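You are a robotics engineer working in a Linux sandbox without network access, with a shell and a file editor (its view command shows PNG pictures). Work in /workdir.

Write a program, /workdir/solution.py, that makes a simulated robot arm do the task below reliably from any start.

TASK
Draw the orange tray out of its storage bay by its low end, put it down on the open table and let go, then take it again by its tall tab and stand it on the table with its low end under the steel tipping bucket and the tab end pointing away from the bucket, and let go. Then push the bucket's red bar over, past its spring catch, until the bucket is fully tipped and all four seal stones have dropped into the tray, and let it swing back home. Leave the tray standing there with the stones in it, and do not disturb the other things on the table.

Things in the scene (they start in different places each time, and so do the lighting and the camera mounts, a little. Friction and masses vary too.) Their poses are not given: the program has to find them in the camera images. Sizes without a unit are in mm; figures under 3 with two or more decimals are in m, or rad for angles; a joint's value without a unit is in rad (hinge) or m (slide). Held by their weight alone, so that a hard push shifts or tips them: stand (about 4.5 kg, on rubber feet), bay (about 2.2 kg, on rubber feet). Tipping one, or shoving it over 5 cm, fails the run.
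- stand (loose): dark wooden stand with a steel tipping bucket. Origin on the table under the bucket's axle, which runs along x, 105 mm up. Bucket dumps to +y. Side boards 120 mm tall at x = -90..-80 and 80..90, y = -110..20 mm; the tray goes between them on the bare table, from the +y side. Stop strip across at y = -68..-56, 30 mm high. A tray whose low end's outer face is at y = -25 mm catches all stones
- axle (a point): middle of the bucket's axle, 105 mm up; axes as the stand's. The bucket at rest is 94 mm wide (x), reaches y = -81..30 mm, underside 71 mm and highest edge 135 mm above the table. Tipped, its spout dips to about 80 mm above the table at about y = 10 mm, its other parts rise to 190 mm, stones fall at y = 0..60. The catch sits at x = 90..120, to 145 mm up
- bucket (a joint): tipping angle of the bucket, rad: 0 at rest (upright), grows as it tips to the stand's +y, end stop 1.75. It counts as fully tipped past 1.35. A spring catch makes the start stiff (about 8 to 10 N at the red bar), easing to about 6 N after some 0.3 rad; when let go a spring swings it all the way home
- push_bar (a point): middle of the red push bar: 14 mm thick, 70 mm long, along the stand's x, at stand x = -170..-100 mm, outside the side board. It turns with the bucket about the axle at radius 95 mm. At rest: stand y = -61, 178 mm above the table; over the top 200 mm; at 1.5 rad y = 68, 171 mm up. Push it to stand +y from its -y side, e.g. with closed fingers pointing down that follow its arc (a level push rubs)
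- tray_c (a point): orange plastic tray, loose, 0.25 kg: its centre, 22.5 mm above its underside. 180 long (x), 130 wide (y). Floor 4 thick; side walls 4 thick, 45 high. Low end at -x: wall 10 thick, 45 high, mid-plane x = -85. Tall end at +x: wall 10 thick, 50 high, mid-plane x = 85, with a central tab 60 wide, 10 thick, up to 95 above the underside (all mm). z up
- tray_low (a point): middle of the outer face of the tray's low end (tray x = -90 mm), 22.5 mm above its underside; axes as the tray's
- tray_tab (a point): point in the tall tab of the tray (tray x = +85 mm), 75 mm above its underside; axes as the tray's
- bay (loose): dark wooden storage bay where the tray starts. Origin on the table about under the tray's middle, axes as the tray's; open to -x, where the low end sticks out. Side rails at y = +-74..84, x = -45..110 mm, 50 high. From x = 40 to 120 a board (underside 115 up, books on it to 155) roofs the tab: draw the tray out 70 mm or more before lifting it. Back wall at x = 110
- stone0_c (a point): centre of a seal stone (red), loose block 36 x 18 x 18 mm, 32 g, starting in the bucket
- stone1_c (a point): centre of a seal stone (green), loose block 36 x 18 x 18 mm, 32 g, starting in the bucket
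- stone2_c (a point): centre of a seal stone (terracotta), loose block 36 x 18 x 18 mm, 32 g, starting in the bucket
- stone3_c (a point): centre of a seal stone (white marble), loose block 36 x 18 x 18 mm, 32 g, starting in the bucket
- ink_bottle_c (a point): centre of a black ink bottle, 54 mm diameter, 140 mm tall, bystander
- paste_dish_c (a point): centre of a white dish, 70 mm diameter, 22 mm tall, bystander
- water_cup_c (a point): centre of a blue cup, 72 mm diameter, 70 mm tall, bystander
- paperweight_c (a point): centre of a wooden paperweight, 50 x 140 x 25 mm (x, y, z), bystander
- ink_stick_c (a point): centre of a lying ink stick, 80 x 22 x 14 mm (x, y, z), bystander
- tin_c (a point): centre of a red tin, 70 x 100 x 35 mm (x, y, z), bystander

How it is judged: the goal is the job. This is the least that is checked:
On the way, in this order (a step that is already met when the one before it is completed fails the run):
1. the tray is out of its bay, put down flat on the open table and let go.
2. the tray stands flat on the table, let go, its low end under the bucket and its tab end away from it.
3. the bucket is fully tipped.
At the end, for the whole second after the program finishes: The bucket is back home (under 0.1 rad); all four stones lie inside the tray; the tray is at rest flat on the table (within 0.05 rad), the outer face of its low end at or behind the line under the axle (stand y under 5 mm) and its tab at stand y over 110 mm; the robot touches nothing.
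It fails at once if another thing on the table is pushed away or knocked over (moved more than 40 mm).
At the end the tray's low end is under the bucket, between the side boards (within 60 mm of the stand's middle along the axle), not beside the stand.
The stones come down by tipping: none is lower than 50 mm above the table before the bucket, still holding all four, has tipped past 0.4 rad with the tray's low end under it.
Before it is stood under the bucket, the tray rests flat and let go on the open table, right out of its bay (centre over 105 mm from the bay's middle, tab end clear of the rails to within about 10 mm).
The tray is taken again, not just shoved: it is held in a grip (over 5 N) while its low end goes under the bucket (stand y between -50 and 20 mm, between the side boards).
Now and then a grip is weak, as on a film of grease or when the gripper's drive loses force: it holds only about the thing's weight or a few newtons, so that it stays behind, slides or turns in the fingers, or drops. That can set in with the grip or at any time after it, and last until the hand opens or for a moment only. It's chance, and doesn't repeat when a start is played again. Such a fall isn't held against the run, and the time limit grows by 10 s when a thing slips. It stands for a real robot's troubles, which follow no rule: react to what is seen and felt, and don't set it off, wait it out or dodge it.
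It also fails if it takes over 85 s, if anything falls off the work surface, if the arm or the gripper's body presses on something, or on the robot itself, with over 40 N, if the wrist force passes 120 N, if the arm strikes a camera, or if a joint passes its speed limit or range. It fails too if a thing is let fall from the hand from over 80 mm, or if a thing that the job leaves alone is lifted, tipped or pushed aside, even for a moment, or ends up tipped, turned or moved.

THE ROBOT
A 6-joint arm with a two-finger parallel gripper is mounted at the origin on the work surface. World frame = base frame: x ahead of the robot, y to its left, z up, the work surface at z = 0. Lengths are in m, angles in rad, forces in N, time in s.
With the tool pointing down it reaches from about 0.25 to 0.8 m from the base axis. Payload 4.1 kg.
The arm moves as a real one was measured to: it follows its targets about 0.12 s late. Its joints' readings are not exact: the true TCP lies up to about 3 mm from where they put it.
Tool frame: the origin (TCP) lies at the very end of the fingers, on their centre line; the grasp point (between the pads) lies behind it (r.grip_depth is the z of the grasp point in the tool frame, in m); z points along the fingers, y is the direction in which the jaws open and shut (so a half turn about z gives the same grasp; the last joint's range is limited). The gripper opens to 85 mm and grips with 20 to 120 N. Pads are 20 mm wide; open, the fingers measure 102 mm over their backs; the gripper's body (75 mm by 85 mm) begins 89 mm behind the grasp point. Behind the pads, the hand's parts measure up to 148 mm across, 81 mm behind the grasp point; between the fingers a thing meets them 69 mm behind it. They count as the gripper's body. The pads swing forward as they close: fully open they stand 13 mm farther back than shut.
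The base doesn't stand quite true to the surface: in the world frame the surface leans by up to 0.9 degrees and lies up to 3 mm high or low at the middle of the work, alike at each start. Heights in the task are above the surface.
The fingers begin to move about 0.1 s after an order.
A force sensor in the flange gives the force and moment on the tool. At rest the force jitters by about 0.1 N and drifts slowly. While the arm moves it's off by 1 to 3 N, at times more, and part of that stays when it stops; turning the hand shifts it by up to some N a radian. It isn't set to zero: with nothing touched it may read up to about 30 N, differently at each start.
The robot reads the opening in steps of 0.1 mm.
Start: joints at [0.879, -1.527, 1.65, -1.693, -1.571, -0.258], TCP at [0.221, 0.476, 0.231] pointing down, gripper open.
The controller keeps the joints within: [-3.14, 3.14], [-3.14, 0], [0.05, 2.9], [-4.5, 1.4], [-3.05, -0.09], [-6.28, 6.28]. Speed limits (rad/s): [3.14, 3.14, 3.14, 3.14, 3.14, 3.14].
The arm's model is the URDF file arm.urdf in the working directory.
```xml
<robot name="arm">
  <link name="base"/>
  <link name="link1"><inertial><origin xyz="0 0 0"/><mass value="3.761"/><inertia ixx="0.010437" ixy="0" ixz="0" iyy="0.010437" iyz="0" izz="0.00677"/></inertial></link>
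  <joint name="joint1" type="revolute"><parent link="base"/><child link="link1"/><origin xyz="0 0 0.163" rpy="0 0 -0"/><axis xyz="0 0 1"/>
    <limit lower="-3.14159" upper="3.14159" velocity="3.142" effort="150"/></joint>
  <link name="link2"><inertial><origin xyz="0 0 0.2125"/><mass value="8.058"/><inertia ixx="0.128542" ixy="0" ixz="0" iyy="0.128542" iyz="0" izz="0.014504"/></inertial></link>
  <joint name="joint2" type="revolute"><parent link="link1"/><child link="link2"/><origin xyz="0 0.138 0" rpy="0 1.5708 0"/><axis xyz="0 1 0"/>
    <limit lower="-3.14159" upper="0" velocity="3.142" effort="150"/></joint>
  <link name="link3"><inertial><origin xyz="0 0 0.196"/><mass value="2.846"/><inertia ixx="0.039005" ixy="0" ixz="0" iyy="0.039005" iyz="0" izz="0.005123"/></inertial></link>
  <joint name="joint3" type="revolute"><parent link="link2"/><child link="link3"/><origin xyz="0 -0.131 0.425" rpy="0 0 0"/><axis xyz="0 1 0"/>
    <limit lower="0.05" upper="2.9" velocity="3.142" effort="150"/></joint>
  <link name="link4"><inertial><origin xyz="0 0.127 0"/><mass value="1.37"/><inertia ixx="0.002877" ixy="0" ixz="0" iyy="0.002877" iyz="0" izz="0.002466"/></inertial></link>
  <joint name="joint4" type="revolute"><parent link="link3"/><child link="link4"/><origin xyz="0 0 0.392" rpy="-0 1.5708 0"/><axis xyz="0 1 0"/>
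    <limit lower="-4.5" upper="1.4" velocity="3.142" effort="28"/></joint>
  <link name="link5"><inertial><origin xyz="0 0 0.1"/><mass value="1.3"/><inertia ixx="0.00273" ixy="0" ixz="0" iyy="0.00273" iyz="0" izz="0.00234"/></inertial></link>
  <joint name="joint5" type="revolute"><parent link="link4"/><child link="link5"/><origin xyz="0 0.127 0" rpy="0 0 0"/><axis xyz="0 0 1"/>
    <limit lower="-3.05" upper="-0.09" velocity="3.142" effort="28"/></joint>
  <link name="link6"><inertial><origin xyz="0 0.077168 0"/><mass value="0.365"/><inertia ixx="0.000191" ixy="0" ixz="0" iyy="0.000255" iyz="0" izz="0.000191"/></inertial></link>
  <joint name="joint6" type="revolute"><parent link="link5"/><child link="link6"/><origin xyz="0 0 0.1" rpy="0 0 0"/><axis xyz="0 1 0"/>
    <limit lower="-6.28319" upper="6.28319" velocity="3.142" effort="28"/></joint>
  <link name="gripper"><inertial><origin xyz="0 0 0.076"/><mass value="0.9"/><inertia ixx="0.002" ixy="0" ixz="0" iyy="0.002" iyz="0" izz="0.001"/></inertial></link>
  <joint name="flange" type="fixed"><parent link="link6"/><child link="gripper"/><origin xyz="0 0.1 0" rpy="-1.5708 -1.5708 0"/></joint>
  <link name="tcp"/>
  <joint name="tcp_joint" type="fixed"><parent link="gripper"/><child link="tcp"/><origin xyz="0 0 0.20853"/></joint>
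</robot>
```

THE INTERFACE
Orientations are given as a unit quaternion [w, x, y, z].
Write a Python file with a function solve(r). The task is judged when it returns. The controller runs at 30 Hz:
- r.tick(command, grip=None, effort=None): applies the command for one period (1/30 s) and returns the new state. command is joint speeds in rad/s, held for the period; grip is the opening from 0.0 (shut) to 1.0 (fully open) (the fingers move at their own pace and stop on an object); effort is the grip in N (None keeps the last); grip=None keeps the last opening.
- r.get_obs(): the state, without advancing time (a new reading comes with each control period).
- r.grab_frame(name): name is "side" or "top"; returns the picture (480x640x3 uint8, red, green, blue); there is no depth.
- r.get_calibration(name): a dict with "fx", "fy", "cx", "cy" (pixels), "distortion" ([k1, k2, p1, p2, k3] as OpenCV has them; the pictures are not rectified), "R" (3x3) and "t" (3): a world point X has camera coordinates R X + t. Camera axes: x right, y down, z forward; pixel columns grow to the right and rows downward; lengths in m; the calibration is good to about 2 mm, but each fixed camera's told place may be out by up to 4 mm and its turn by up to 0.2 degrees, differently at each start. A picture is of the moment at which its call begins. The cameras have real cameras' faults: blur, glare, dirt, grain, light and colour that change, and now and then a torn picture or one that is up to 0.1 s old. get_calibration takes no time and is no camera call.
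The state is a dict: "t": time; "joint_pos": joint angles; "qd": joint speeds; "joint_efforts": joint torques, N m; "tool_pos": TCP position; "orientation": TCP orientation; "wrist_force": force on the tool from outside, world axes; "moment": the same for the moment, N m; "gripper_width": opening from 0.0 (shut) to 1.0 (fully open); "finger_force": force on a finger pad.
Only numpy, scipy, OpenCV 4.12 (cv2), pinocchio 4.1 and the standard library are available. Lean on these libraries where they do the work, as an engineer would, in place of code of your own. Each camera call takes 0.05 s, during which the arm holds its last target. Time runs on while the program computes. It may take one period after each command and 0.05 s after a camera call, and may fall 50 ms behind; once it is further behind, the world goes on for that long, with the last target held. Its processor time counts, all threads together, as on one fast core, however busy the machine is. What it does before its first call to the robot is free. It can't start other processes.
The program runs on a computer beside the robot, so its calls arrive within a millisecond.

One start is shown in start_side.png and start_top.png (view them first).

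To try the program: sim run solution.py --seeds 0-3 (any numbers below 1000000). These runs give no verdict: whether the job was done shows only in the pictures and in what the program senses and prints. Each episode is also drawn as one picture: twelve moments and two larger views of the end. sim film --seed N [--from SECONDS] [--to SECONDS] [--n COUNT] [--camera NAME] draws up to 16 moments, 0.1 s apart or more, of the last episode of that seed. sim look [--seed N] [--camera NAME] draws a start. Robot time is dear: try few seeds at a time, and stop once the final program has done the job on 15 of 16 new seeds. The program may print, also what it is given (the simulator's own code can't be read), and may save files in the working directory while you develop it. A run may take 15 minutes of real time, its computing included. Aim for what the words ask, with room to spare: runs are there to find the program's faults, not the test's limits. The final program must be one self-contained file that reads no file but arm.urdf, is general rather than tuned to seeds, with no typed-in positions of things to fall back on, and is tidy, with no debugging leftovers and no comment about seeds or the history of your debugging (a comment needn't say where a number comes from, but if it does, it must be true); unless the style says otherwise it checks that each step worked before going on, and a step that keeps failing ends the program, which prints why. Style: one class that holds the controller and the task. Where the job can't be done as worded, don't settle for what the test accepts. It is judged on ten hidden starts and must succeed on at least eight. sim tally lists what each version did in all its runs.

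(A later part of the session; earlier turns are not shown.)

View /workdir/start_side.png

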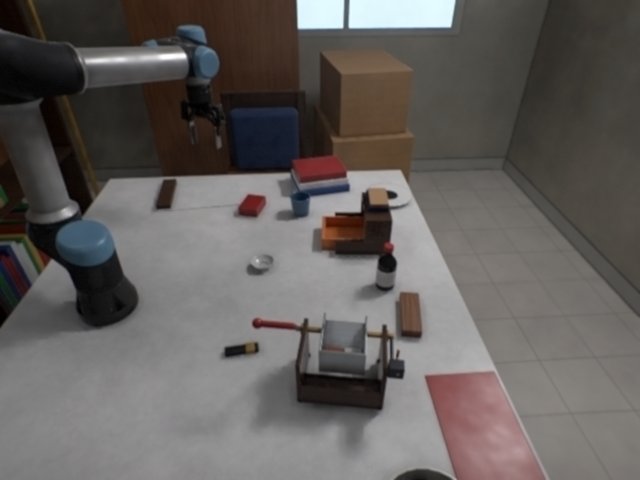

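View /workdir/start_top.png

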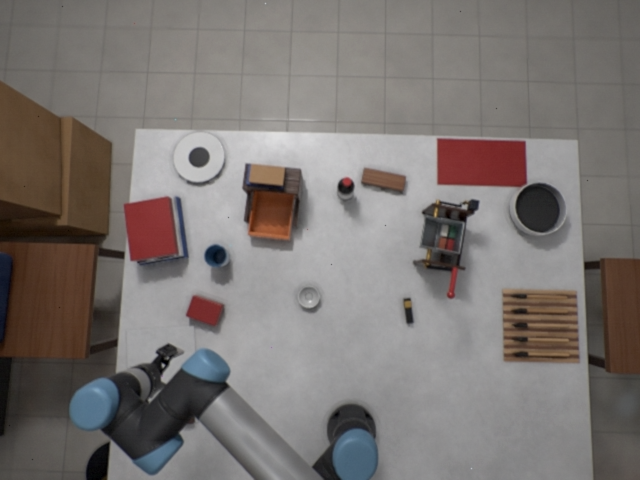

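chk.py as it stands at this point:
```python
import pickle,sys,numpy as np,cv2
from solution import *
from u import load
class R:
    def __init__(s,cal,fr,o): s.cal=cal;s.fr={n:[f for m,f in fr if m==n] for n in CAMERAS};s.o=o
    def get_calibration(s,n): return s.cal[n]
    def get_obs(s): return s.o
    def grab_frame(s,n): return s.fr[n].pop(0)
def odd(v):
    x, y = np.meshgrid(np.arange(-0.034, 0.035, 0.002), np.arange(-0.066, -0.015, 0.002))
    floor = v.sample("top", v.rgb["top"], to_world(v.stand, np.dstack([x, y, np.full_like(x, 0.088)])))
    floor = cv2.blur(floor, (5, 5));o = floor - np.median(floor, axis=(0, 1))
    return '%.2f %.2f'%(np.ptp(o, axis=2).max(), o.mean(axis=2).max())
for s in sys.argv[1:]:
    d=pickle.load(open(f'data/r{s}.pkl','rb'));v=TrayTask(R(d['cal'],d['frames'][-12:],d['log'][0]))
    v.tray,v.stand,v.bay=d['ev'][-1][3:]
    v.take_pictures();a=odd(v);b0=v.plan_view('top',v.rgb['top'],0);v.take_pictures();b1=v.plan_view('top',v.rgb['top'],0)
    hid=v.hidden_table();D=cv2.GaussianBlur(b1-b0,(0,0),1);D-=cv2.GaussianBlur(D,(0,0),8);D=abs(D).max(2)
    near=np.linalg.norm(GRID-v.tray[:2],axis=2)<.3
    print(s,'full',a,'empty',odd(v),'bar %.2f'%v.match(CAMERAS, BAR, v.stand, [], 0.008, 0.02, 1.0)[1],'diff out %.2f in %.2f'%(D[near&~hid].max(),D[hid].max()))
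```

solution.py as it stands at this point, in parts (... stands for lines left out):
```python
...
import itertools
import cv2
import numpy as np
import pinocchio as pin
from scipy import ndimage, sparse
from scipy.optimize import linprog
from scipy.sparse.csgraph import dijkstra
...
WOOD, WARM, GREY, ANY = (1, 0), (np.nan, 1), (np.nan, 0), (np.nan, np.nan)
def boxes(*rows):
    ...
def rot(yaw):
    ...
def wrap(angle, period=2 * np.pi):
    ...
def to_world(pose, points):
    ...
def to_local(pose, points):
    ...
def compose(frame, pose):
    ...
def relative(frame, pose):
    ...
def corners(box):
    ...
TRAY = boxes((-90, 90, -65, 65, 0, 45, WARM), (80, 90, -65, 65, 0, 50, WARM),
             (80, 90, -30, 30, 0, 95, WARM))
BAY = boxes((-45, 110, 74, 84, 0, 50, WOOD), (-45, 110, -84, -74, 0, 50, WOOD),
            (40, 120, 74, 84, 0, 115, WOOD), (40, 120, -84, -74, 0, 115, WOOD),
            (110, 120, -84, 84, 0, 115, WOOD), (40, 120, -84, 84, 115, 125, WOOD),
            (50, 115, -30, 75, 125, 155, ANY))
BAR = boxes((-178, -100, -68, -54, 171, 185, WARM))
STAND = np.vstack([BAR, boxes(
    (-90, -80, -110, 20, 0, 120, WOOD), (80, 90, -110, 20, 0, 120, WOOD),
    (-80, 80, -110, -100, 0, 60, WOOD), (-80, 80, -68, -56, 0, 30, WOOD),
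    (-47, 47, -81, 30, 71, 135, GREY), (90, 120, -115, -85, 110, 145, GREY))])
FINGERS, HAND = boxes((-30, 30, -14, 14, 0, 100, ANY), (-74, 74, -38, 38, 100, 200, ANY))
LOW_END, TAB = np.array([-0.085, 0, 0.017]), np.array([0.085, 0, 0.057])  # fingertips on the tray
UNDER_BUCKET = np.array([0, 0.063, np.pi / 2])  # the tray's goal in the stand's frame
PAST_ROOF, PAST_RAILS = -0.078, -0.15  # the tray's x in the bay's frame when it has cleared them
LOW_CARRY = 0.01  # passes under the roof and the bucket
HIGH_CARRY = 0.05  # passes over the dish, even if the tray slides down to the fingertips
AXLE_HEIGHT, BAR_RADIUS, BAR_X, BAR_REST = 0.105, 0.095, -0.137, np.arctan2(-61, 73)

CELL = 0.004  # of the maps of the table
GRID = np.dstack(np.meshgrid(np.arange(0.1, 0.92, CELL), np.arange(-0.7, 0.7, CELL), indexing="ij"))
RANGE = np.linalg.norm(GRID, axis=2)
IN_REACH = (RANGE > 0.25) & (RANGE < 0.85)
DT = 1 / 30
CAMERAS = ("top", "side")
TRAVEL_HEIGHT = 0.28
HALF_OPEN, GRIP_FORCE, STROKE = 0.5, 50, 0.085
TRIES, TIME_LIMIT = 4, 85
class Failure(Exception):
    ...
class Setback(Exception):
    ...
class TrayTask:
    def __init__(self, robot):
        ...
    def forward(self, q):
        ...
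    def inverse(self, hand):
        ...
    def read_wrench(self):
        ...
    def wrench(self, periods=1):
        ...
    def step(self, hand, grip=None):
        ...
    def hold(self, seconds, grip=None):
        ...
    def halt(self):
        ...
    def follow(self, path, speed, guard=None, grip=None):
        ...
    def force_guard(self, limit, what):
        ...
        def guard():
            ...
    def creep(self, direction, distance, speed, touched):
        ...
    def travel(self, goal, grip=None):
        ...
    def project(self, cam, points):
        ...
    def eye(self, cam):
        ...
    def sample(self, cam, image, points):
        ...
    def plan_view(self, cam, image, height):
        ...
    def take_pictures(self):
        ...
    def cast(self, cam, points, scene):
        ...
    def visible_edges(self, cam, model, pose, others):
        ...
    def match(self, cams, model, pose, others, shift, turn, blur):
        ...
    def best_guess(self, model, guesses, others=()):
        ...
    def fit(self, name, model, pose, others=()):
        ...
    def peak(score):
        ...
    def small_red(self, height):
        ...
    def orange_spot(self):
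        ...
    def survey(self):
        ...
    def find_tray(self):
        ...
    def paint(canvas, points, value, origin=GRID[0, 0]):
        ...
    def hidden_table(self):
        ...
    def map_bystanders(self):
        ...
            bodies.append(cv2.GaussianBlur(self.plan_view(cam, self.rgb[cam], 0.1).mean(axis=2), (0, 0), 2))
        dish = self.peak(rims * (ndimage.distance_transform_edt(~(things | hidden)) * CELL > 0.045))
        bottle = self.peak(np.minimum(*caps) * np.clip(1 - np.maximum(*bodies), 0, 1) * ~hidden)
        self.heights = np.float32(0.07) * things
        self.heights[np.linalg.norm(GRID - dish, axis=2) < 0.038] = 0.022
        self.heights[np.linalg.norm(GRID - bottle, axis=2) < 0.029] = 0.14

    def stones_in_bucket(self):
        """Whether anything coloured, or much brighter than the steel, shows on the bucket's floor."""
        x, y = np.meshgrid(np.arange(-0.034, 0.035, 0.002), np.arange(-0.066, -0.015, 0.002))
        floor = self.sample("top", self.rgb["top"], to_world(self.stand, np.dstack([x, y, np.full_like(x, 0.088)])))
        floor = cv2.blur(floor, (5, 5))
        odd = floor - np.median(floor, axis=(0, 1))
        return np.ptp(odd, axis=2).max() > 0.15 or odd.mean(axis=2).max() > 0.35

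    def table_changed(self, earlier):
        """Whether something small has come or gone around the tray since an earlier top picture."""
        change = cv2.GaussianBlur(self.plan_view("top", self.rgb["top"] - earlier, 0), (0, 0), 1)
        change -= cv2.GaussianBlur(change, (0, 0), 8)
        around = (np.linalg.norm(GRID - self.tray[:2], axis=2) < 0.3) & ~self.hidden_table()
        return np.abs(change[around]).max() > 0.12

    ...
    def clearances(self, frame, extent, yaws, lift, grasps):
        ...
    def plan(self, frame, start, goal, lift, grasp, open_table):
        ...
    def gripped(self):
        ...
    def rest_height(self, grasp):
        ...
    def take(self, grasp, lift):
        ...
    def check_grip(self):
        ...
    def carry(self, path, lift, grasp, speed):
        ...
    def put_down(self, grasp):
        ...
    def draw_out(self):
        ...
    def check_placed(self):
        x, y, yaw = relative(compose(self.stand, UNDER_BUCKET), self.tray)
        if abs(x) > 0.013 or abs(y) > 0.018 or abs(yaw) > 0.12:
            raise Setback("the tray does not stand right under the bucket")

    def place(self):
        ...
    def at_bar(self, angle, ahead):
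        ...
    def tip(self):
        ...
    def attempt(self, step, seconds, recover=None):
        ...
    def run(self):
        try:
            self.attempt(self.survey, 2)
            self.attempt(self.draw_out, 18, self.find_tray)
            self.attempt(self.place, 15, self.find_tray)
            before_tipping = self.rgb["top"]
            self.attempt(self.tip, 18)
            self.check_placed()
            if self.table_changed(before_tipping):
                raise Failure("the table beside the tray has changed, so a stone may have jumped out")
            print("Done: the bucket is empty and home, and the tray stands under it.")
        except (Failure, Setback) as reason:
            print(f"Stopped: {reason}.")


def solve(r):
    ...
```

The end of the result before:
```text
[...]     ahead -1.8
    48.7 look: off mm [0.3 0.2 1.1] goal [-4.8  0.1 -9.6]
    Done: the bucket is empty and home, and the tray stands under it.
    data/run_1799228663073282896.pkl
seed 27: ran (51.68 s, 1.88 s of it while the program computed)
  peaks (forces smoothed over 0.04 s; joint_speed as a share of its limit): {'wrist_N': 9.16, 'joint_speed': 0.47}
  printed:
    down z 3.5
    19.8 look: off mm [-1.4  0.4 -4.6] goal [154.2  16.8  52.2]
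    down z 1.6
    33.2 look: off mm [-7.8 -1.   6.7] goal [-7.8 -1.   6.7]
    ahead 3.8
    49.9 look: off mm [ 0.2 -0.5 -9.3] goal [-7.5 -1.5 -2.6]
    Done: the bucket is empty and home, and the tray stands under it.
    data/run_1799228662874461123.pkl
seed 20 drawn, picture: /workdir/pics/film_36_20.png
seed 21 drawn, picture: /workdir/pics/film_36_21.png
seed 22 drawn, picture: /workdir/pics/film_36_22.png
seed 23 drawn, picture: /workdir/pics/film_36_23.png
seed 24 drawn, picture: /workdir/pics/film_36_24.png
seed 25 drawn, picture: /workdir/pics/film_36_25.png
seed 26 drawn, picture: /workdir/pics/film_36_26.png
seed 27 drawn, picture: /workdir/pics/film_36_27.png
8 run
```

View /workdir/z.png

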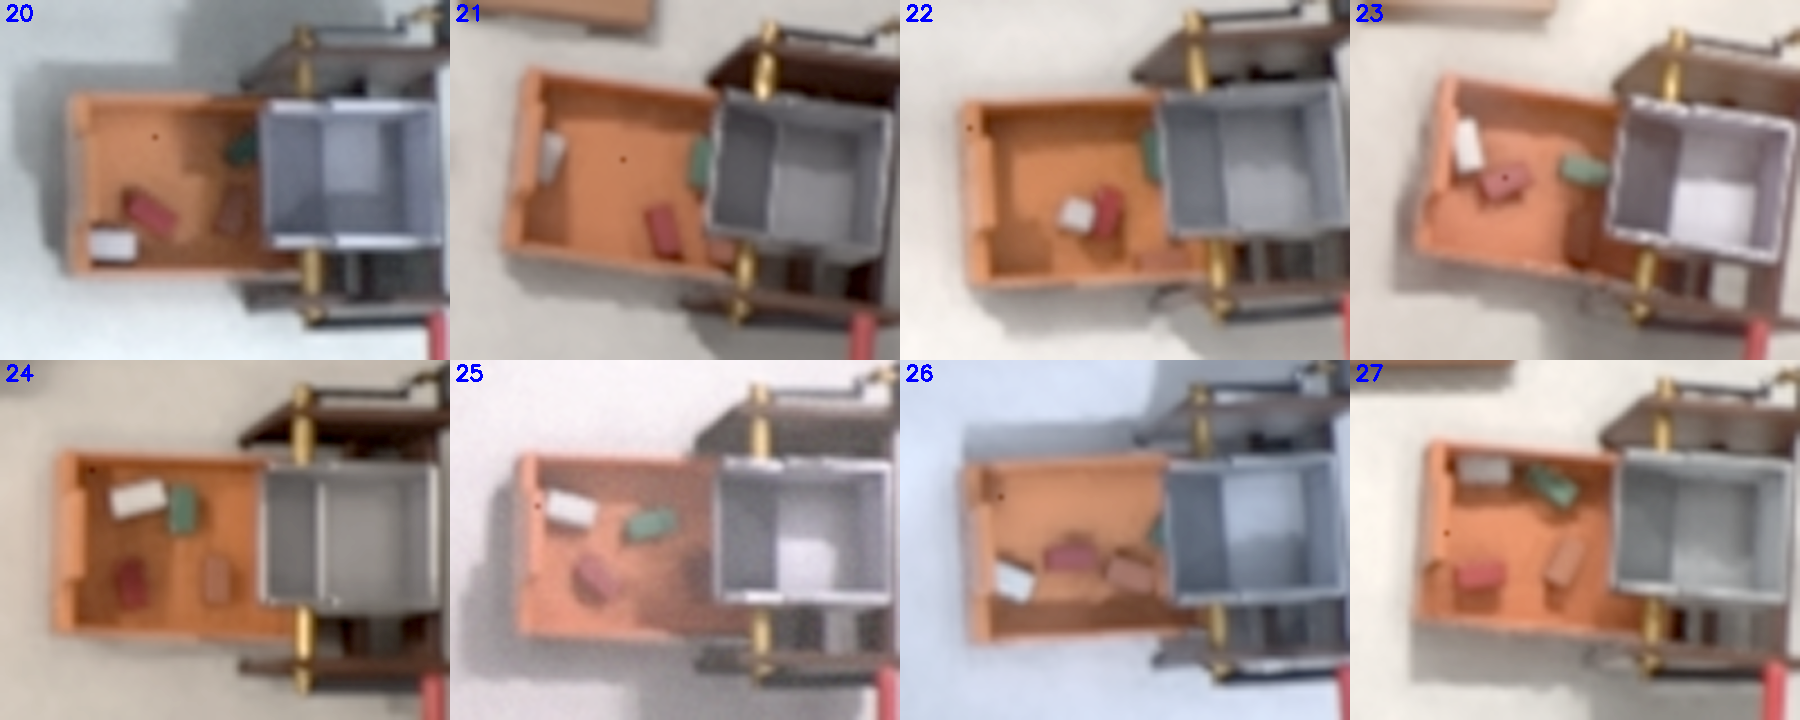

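```bash
cd /workdir; cat > df.py <<'E'
import pickle,sys,numpy as np,cv2
ims=[]
for s in sys.argv[2:]:
    d=pickle.load(open(f'data/r{s}.pkl','rb'));F=[f for n,f in d['frames'] if n=='top']
    a=np.median(F[:3] if sys.argv[1]=='0' else F[-6:-3],0);b=np.median(F[-3:],0)
    w=lambda x:x/np.median(x[250:380,250:450],axis=(0,1))
    D=np.clip(128+200*(w(b)-w(a)),0,255).astype(np.uint8)[130:350,170:510,::-1]
    D=cv2.resize(D,None,fx=1.35,fy=1.35);cv2.putText(D,s,(5,20),0,.7,(255,0,0),2);ims.append(D)
    L=d['log'];t=np.array([o['t'] for o in L]);ff=np.array([o['finger_force'] for o in L]);wd=np.array([o['gripper_width'] for o in L])*85
    print(s,[(round(ff[(t>e[1])&(t<=e[2])].min()),round(wd[(t>e[1])&(t<=e[2])].min(),1).item()) for e in d['ev'] if e[0]=='carry'])
while len(ims)%4: ims.append(0*ims[0])
cv2.imwrite('z%s.png'%sys.argv[1],np.vstack([np.hstack(ims[i:i+4]) for i in range(0,len(ims),4)]))
E
python df.py 0 20 21 22 23 24 25 26 27 6 10 4 5; python df.py 1 20 21 22 23 >/dev/null; python chk.py 20 21 22 23 24 26 27
```

View /workdir/z0.png

View /workdir/z1.png

```text
20 [(51, 6.8), (51, 6.8), (51, 6.8), (52, 7.7)]
21 [(51, 6.9), (51, 6.9), (51, 6.9), (52, 7.7)]
22 [(51, 6.9), (51, 6.9), (51, 6.9), (52, 7.7)]
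23 [(51, 6.8), (51, 6.8), (51, 6.8), (52, 7.6)]
24 [(51, 6.9), (51, 6.9), (51, 6.9), (52, 7.7)]
25 [(51, 6.8), (51, 6.8), (51, 6.8), (39, 8.1)]
26 [(51, 6.8), (51, 6.8), (51, 6.8), (52, 7.7)]
27 [(51, 6.8), (51, 6.8), (52, 6.8), (52, 7.7)]
6 [(51, 6.9), (51, 6.9), (0, 6.9), (49, 6.5), (50, 7.2), (52, 7.7)]
10 [(51, 6.9), (51, 6.9), (51, 6.9), (0, 0.5), (51, 7.2), (52, 7.7), (53, 7.7)]
4 [(51, 6.8), (51, 6.8), (52, 7.6), (52, 7.6)]
5 [(51, 6.8), (51, 6.8), (52, 7.7), (52, 7.7)]
20 full 0.34 0.75 empty 0.03 0.20 bar 0.63 diff out 0.16 in 0.72
21 full 0.27 0.55 empty 0.03 0.09 bar 0.56 diff out 0.04 in 0.51
22 full 0.34 0.54 empty 0.02 0.12 bar 0.58 diff out 0.08 in 0.52
23 full 0.29 0.59 empty 0.10 0.20 bar 0.59 diff out 0.02 in 0.64
24 full 0.31 0.64 empty 0.01 0.06 bar 0.50 diff out 0.03 in 0.68
26 full 0.29 0.66 empty 0.02 0.17 bar 0.59 diff out 0.01 in 0.52
27 full 0.31 0.25 empty 0.03 0.27 bar 0.65 diff out 0.04 in 0.40
```

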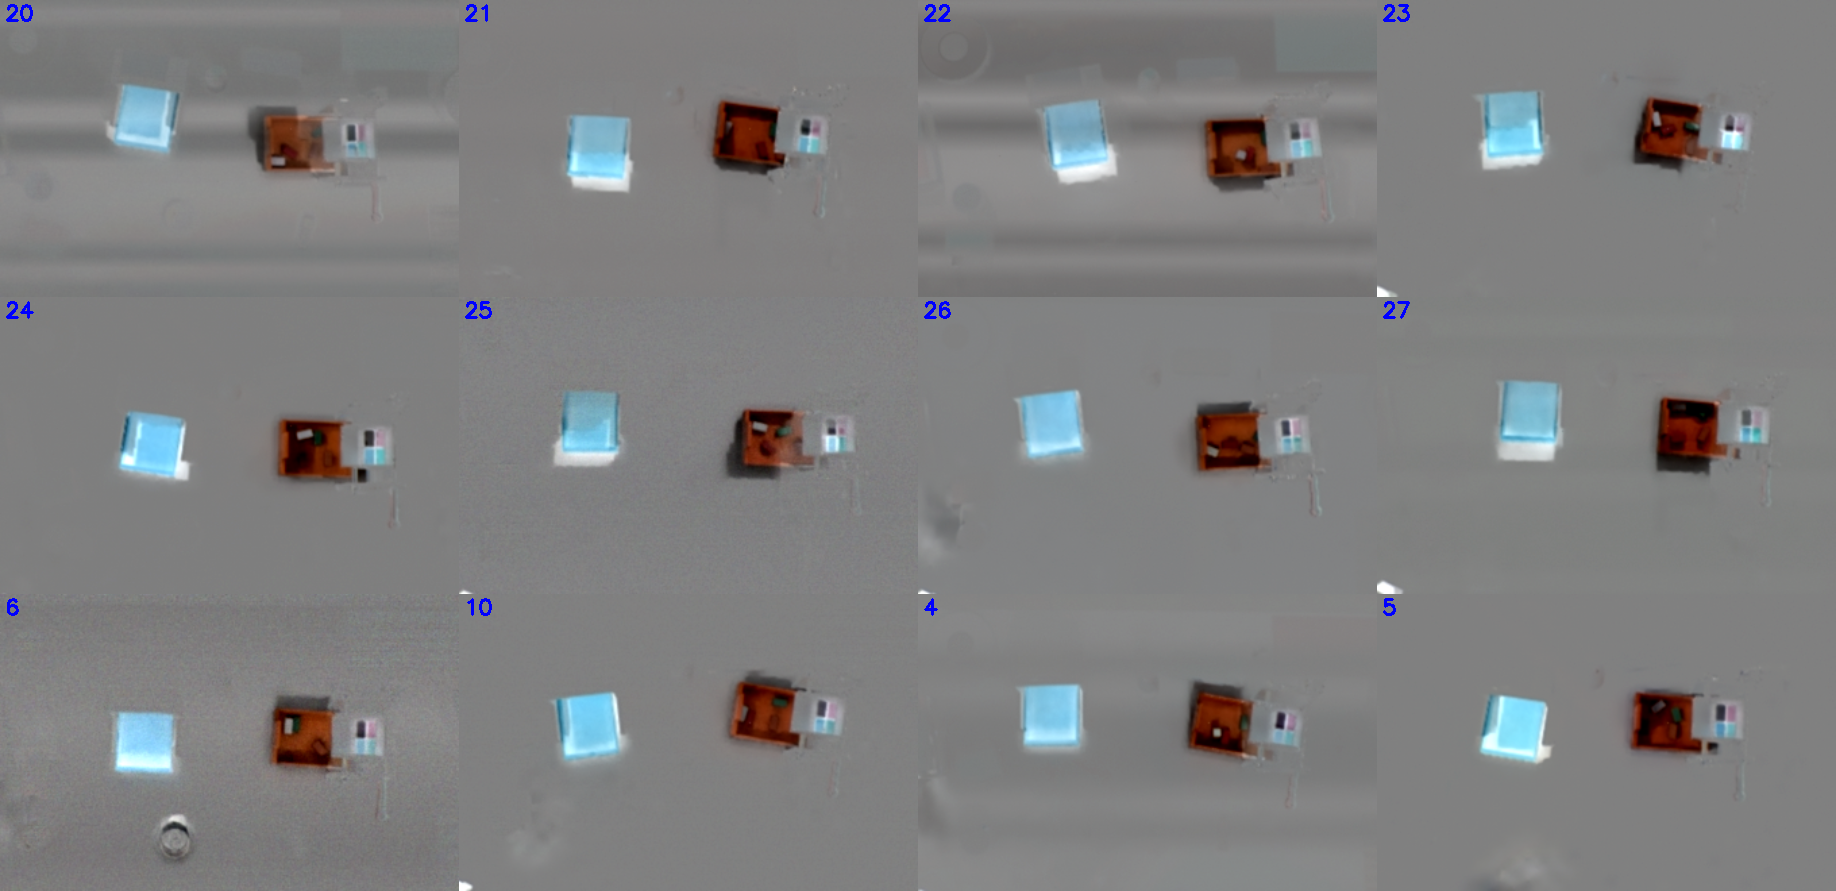

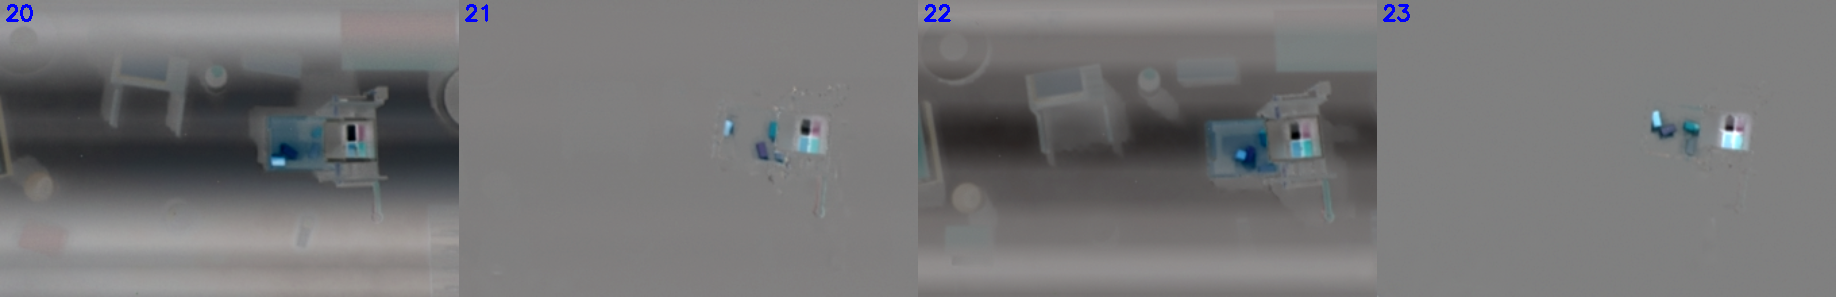

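```bash
cd /workdir; python - <<'E'
s=open('solution.py').read()
def rep(a,b):
    global s
    assert s.count(a)==1,a
    s=s.replace(a,b)
def between(a,b,new):
    global s
    i=s.index(a);j=s.index(b,i);s=s[:i]+new+s[j:]
between("    def stones_in_bucket","        change -= ",'''    def patch(self, pose, x_range, y_range, height):
        """The top camera's view of a level rectangle on a thing, smoothed to less than a stone's size."""
        x, y = np.meshgrid(np.arange(*x_range, 0.002), np.arange(*y_range, 0.002))
        points = to_world(pose, np.dstack([x, y, np.full_like(x, height)]))
        return cv2.blur(self.sample("top", self.rgb["top"], points), (5, 5))

    def stones_in_bucket(self):
        """Whether the bucket's floor shows a colour, or a bright spot while the tray shows no white stone."""
        bucket = self.patch(self.stand, (-0.034, 0.035), (-0.066, -0.015), 0.088)
        bucket -= np.median(bucket, axis=(0, 1))
        tray = self.patch(self.tray, (-0.015, 0.076), (-0.055, 0.056), 0.02)
        white_in_tray = np.min(np.ptp(tray, axis=2) / tray.mean(axis=2)) < 0.25
        return np.ptp(bucket, axis=2).max() > 0.18 or (bucket.mean(axis=2).max() > 0.35 and not white_in_tray)

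    def table_changed(self, earlier):
        """Whether something small has come or gone around the tray since an earlier top picture."""
        gain = np.log((self.rgb["top"] + 0.2) / (earlier + 0.2))
        change = cv2.GaussianBlur(self.plan_view("top", gain, 0), (0, 0), 1)
''')
rep("np.abs(change[around]).max() > 0.12","np.abs(change[around]).max() > 0.15")
rep("[0, 0.063, np.pi / 2]","[0, 0.061, np.pi / 2]")
rep("if abs(x) > 0.013 or","if not -0.022 < x < 0.014 or")
rep("self.attempt(self.tip, 18)","self.attempt(self.tip, 20)")
open('solution.py','w').write(s)
c=open('chk.py').read()
c=c[:c.index('for s in sys')]+'''for s in sys.argv[1:]:
    d=pickle.load(open(f'data/r{s}.pkl','rb'));fr=d['frames'][12:24] if s=='25' else d['frames'][-12:];v=TrayTask(R(d['cal'],fr,d['log'][0]))
    v.tray,v.stand,v.bay=d['ev'][-1][3:]
    def w():
        t=v.patch(v.tray, (-0.015, 0.076), (-0.055, 0.056), 0.02);return '%.2f'%np.min(np.ptp(t, axis=2) / t.mean(axis=2))
    v.take_pictures();a=(v.stones_in_bucket(),w());e=v.rgb['top'];v.take_pictures()
    ch=cv2.GaussianBlur(v.plan_view('top',np.log((v.rgb['top']+.2)/(e+.2)),0),(0,0),1);ch-=cv2.GaussianBlur(ch,(0,0),8)
    ar=(np.linalg.norm(GRID - v.tray[:2], axis=2) < 0.3) & ~v.hidden_table()
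    print(s,*a,'|',v.stones_in_bucket(),w(),v.table_changed(e),'%.2f'%abs(ch[ar]).max())
'''
open('chk.py','w').write(c)
E
python chk.py 1 2 3 4 5 6 10 20 21 22 23 24 25 26 27; awk 'length>120' solution.py; sed -n '/# ---- Handling/,$p' solution.py
```

```text
1 True 0.89 | False 0.09 False 0.03
2 True 1.06 | False 0.12 False 0.07
3 True 0.90 | False 0.11 False 0.02
4 True 0.75 | False 0.05 False 0.02
5 True 0.92 | False 0.08 False 0.02
6 True 0.84 | False 0.01 False 0.07
10 True 0.93 | False 0.13 False 0.04
20 True 0.85 | False 0.04 False 0.12
21 True 0.91 | False 0.14 False 0.04
22 True 0.88 | False 0.06 False 0.06
23 True 0.70 | False 0.04 False 0.02
24 True 0.94 | False 0.00 False 0.03
25 True 0.52 | False 0.00 False 0.03
26 True 0.88 | False 0.05 False 0.01
27 True 0.91 | False 0.10 False 0.04
        for move in ((1, 0, 0), (0, 1, 0), (0, 0, 1), (1, 1, 0), (1, -1, 0), (1, 0, 1), (1, 0, -1), (0, 1, 1), (0, 1, -1)):
    # ---- Handling the tray ----

    def gripped(self):
        return 0.003 < self.obs["gripper_width"] * STROKE < 0.016

    def rest_height(self, grasp):
        """How high the tray's underside lies at a grasp point: zero unless it has come down on something."""
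        cells = to_local(self.tray, np.dstack([GRID, self.heights]))[self.heights > 0]
        under = cells[np.all(np.abs(cells[:, :2]) < [0.084, 0.059], axis=1) & (cells[:, 2] < 0.05)]
        supports = np.vstack([corners(TRAY[0]) * [1, 1, 0], under])
        planes = np.c_[supports[:, :2], np.ones(len(supports))]
        lowest = linprog([0, 0, 1], A_ub=-planes, b_ub=-supports[:, 2], bounds=(None, None)).x
        return lowest @ [grasp[0], grasp[1], 1]

    def take(self, grasp, lift):
        """Grip the tray, raise it to `lift` above the table and feel that it hangs in the fingers."""
        rest = self.rest_height(grasp)
        point = to_world(self.tray, grasp + [0, 0, rest])
        self.travel(np.r_[point + [0, 0, 0.05], self.tray[2]], HALF_OPEN)
        self.follow([np.r_[point, self.hand[3]]], 0.05, self.force_guard(8, "the fingers landed on something"))
        self.hold(0.2)
        self.empty_hand = self.wrench(4)
        self.hold(0.55, grip=0.0)
        if not self.gripped():
            raise Setback("the fingers did not close on the tray's wall")
        self.follow([self.hand + [0, 0, max(lift - rest, 0.01), 0]], 0.08)
        self.hold(0.3)
        self.check_grip()
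        weight = self.wrench(4) - self.empty_hand
        if weight[2] > -1.0 and np.linalg.norm(weight[3:]) < 0.07:
            raise Setback("the tray stayed behind")

    def check_grip(self):
        """Stop if the tray is lost, is barely held, or meets something."""
        load = self.wrench(2) - self.empty_hand
        if np.linalg.norm(load[3:]) > 1.8 or abs(load[2]) > 12:
            trouble = "the tray ran into something"
        elif not self.gripped() or self.obs["finger_force"] < 8:
            trouble = "the grip gave way"
        else:
            return
        self.halt()
        raise Setback(trouble)

    def carry(self, path, lift, grasp, speed):
        """Move the held tray through poses, `lift` above the table."""
        turn = self.hand[3] - self.tray[2]
        try:
            self.follow([np.r_[to_world(pose, grasp + [0, 0, lift]), pose[2] + turn] for pose in path],
                        speed, self.check_grip)
        finally:
            self.tray = compose([*self.hand[:2], self.hand[3] - turn], [-grasp[0], 0, 0])

    def put_down(self, grasp):
        """Lower the tray, if it is still in the fingers, until the table bears it, and let go."""
        self.hold(0.2)
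        if self.gripped():
            for height, speed in ((0.007, 0.025), (-0.007, 0.006)):
                if self.creep([0, 0, -1], self.hand[2] - grasp[2] - height, speed, lambda load: load[2] > 4.5):
                    break
        self.hold(0.45, grip=HALF_OPEN)

    # ---- The task ----

    def draw_out(self):
        """Take the tray by its low end, out of the bay and onto the open table before the stand."""
        x, y, _ = relative(self.bay, self.tray)
        way_out = [compose(self.bay, [stop, 0, 0]) for stop in (PAST_ROOF, PAST_RAILS) if x > stop and abs(y) < 0.03]
        start = way_out[-1] if way_out else self.tray
        goal = compose(self.stand, UNDER_BUCKET + [0, 0.15, 0])
        path = self.plan(start, start, goal, HIGH_CARRY, LOW_END, open_table=True)
        under_roof = len(way_out) == 2
        try:
            self.take(LOW_END, LOW_CARRY if under_roof else HIGH_CARRY)
            if under_roof:
                self.carry(way_out[:1], LOW_CARRY, LOW_END, 0.12)
                self.carry(way_out[:1], HIGH_CARRY, LOW_END, 0.12)
            self.carry(path, HIGH_CARRY, LOW_END, 0.15)
        finally:
            self.put_down(LOW_END)
        self.find_tray()
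        if np.linalg.norm(self.tray[:2] - path[-1, :2]) > 0.03:
            raise Setback("the tray is not where it was put down")

    def check_placed(self):
        x, y, yaw = relative(compose(self.stand, UNDER_BUCKET), self.tray)
        if not -0.022 < x < 0.014 or abs(y) > 0.018 or abs(yaw) > 0.12:
            raise Setback("the tray does not stand right under the bucket")

    def place(self):
        """Take the tray by its tab and stand it with its low end under the bucket."""
        goal = compose(self.stand, UNDER_BUCKET)
        path = self.plan(goal, self.tray, goal, LOW_CARRY, TAB, open_table=False)
        try:
            self.take(TAB, LOW_CARRY)
            self.carry(path, LOW_CARRY, TAB, 0.08)
        finally:
            self.put_down(TAB)
        self.find_tray()
        self.check_placed()

    def at_bar(self, angle, ahead):
        """Hand pose with the shut fingers' edge against the bar of a bucket tipped by angle."""
        y, z = BAR_RADIUS * np.sin(BAR_REST + angle), AXLE_HEIGHT + BAR_RADIUS * np.cos(BAR_REST + angle)
        yaw = self.hand[3] + wrap(self.stand[2] - self.hand[3], np.pi)
        overlap = 0.025 - 0.007 * angle  # the bar rolls down the fingers as it turns
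        return np.r_[to_world(self.stand, [BAR_X, y - 0.018 + ahead, z - overlap]), yaw]

    def tip(self):
        """Feel for the bar, push it along its arc, and give way to the spring on the way back."""
        push = rot(self.stand[2])[:, 1]
        self.travel(self.at_bar(0, -0.018) + [0, 0, 0.05, 0], grip=0.0)
        self.follow([self.at_bar(0, -0.018)], 0.06, self.force_guard(8, "the fingers landed on the bar"))
        self.hold(0.3)
        zero, jam = self.wrench(4), self.force_guard(22, "the bucket is stuck")
        if not self.creep(push, 0.036, 0.012, lambda load: np.linalg.norm(load[3:]) > 0.6):
            raise Setback("the fingers did not meet the bar")
        ahead = (self.hand - self.at_bar(0, 0))[:3] @ push
        arc = np.array([self.at_bar(angle, ahead) for angle in np.linspace(0, 1.58, 60)])
        try:
            self.follow(arc, 0.045, jam)
            self.hold(1.0)
            if np.linalg.norm((self.wrench(6) - zero)[3:]) < 0.3:
                raise Setback("the bar slipped off the fingers")
        finally:
            reached = np.linalg.norm(arc - self.hand, axis=1).argmin()
            self.follow([*arc[reached::-1], self.at_bar(0, ahead - 0.015)], 0.08)
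        self.find_tray()
        if self.match(CAMERAS, BAR, self.stand, [], 0.008, 0.02, 1.0)[1] < 0.2:
            raise Setback("the bucket has not swung home")
        if self.stones_in_bucket():
            raise Setback("a stone is still in the bucket")

    def attempt(self, step, seconds, recover=None):
        """Do a step that takes about `seconds`, again if it meets a setback and there is time."""
        for tried in range(TRIES):
            try:
                if tried and recover:
                    recover()
                return step()
            except Setback as setback:
                print(f"{step.__name__}: {setback}")
            if self.robot.get_obs()["t"] + seconds > TIME_LIMIT:
                raise Failure(f"there is no time left to try {step.__name__} again")
        raise Failure(f"{step.__name__} failed {TRIES} times")

    def run(self):
        try:
            self.attempt(self.survey, 2)
            self.attempt(self.draw_out, 18, self.find_tray)
            self.attempt(self.place, 15, self.find_tray)
            before_tipping = self.rgb["top"]
            self.attempt(self.tip, 20)
            self.check_placed()
            if self.table_changed(before_tipping):
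                raise Failure("the table beside the tray has changed, so a stone may have jumped out")
            print("Done: the bucket is empty and home, and the tray stands under it.")
        except (Failure, Setback) as reason:
            print(f"Stopped: {reason}.")


def solve(r):
    TrayTask(r).run()
```

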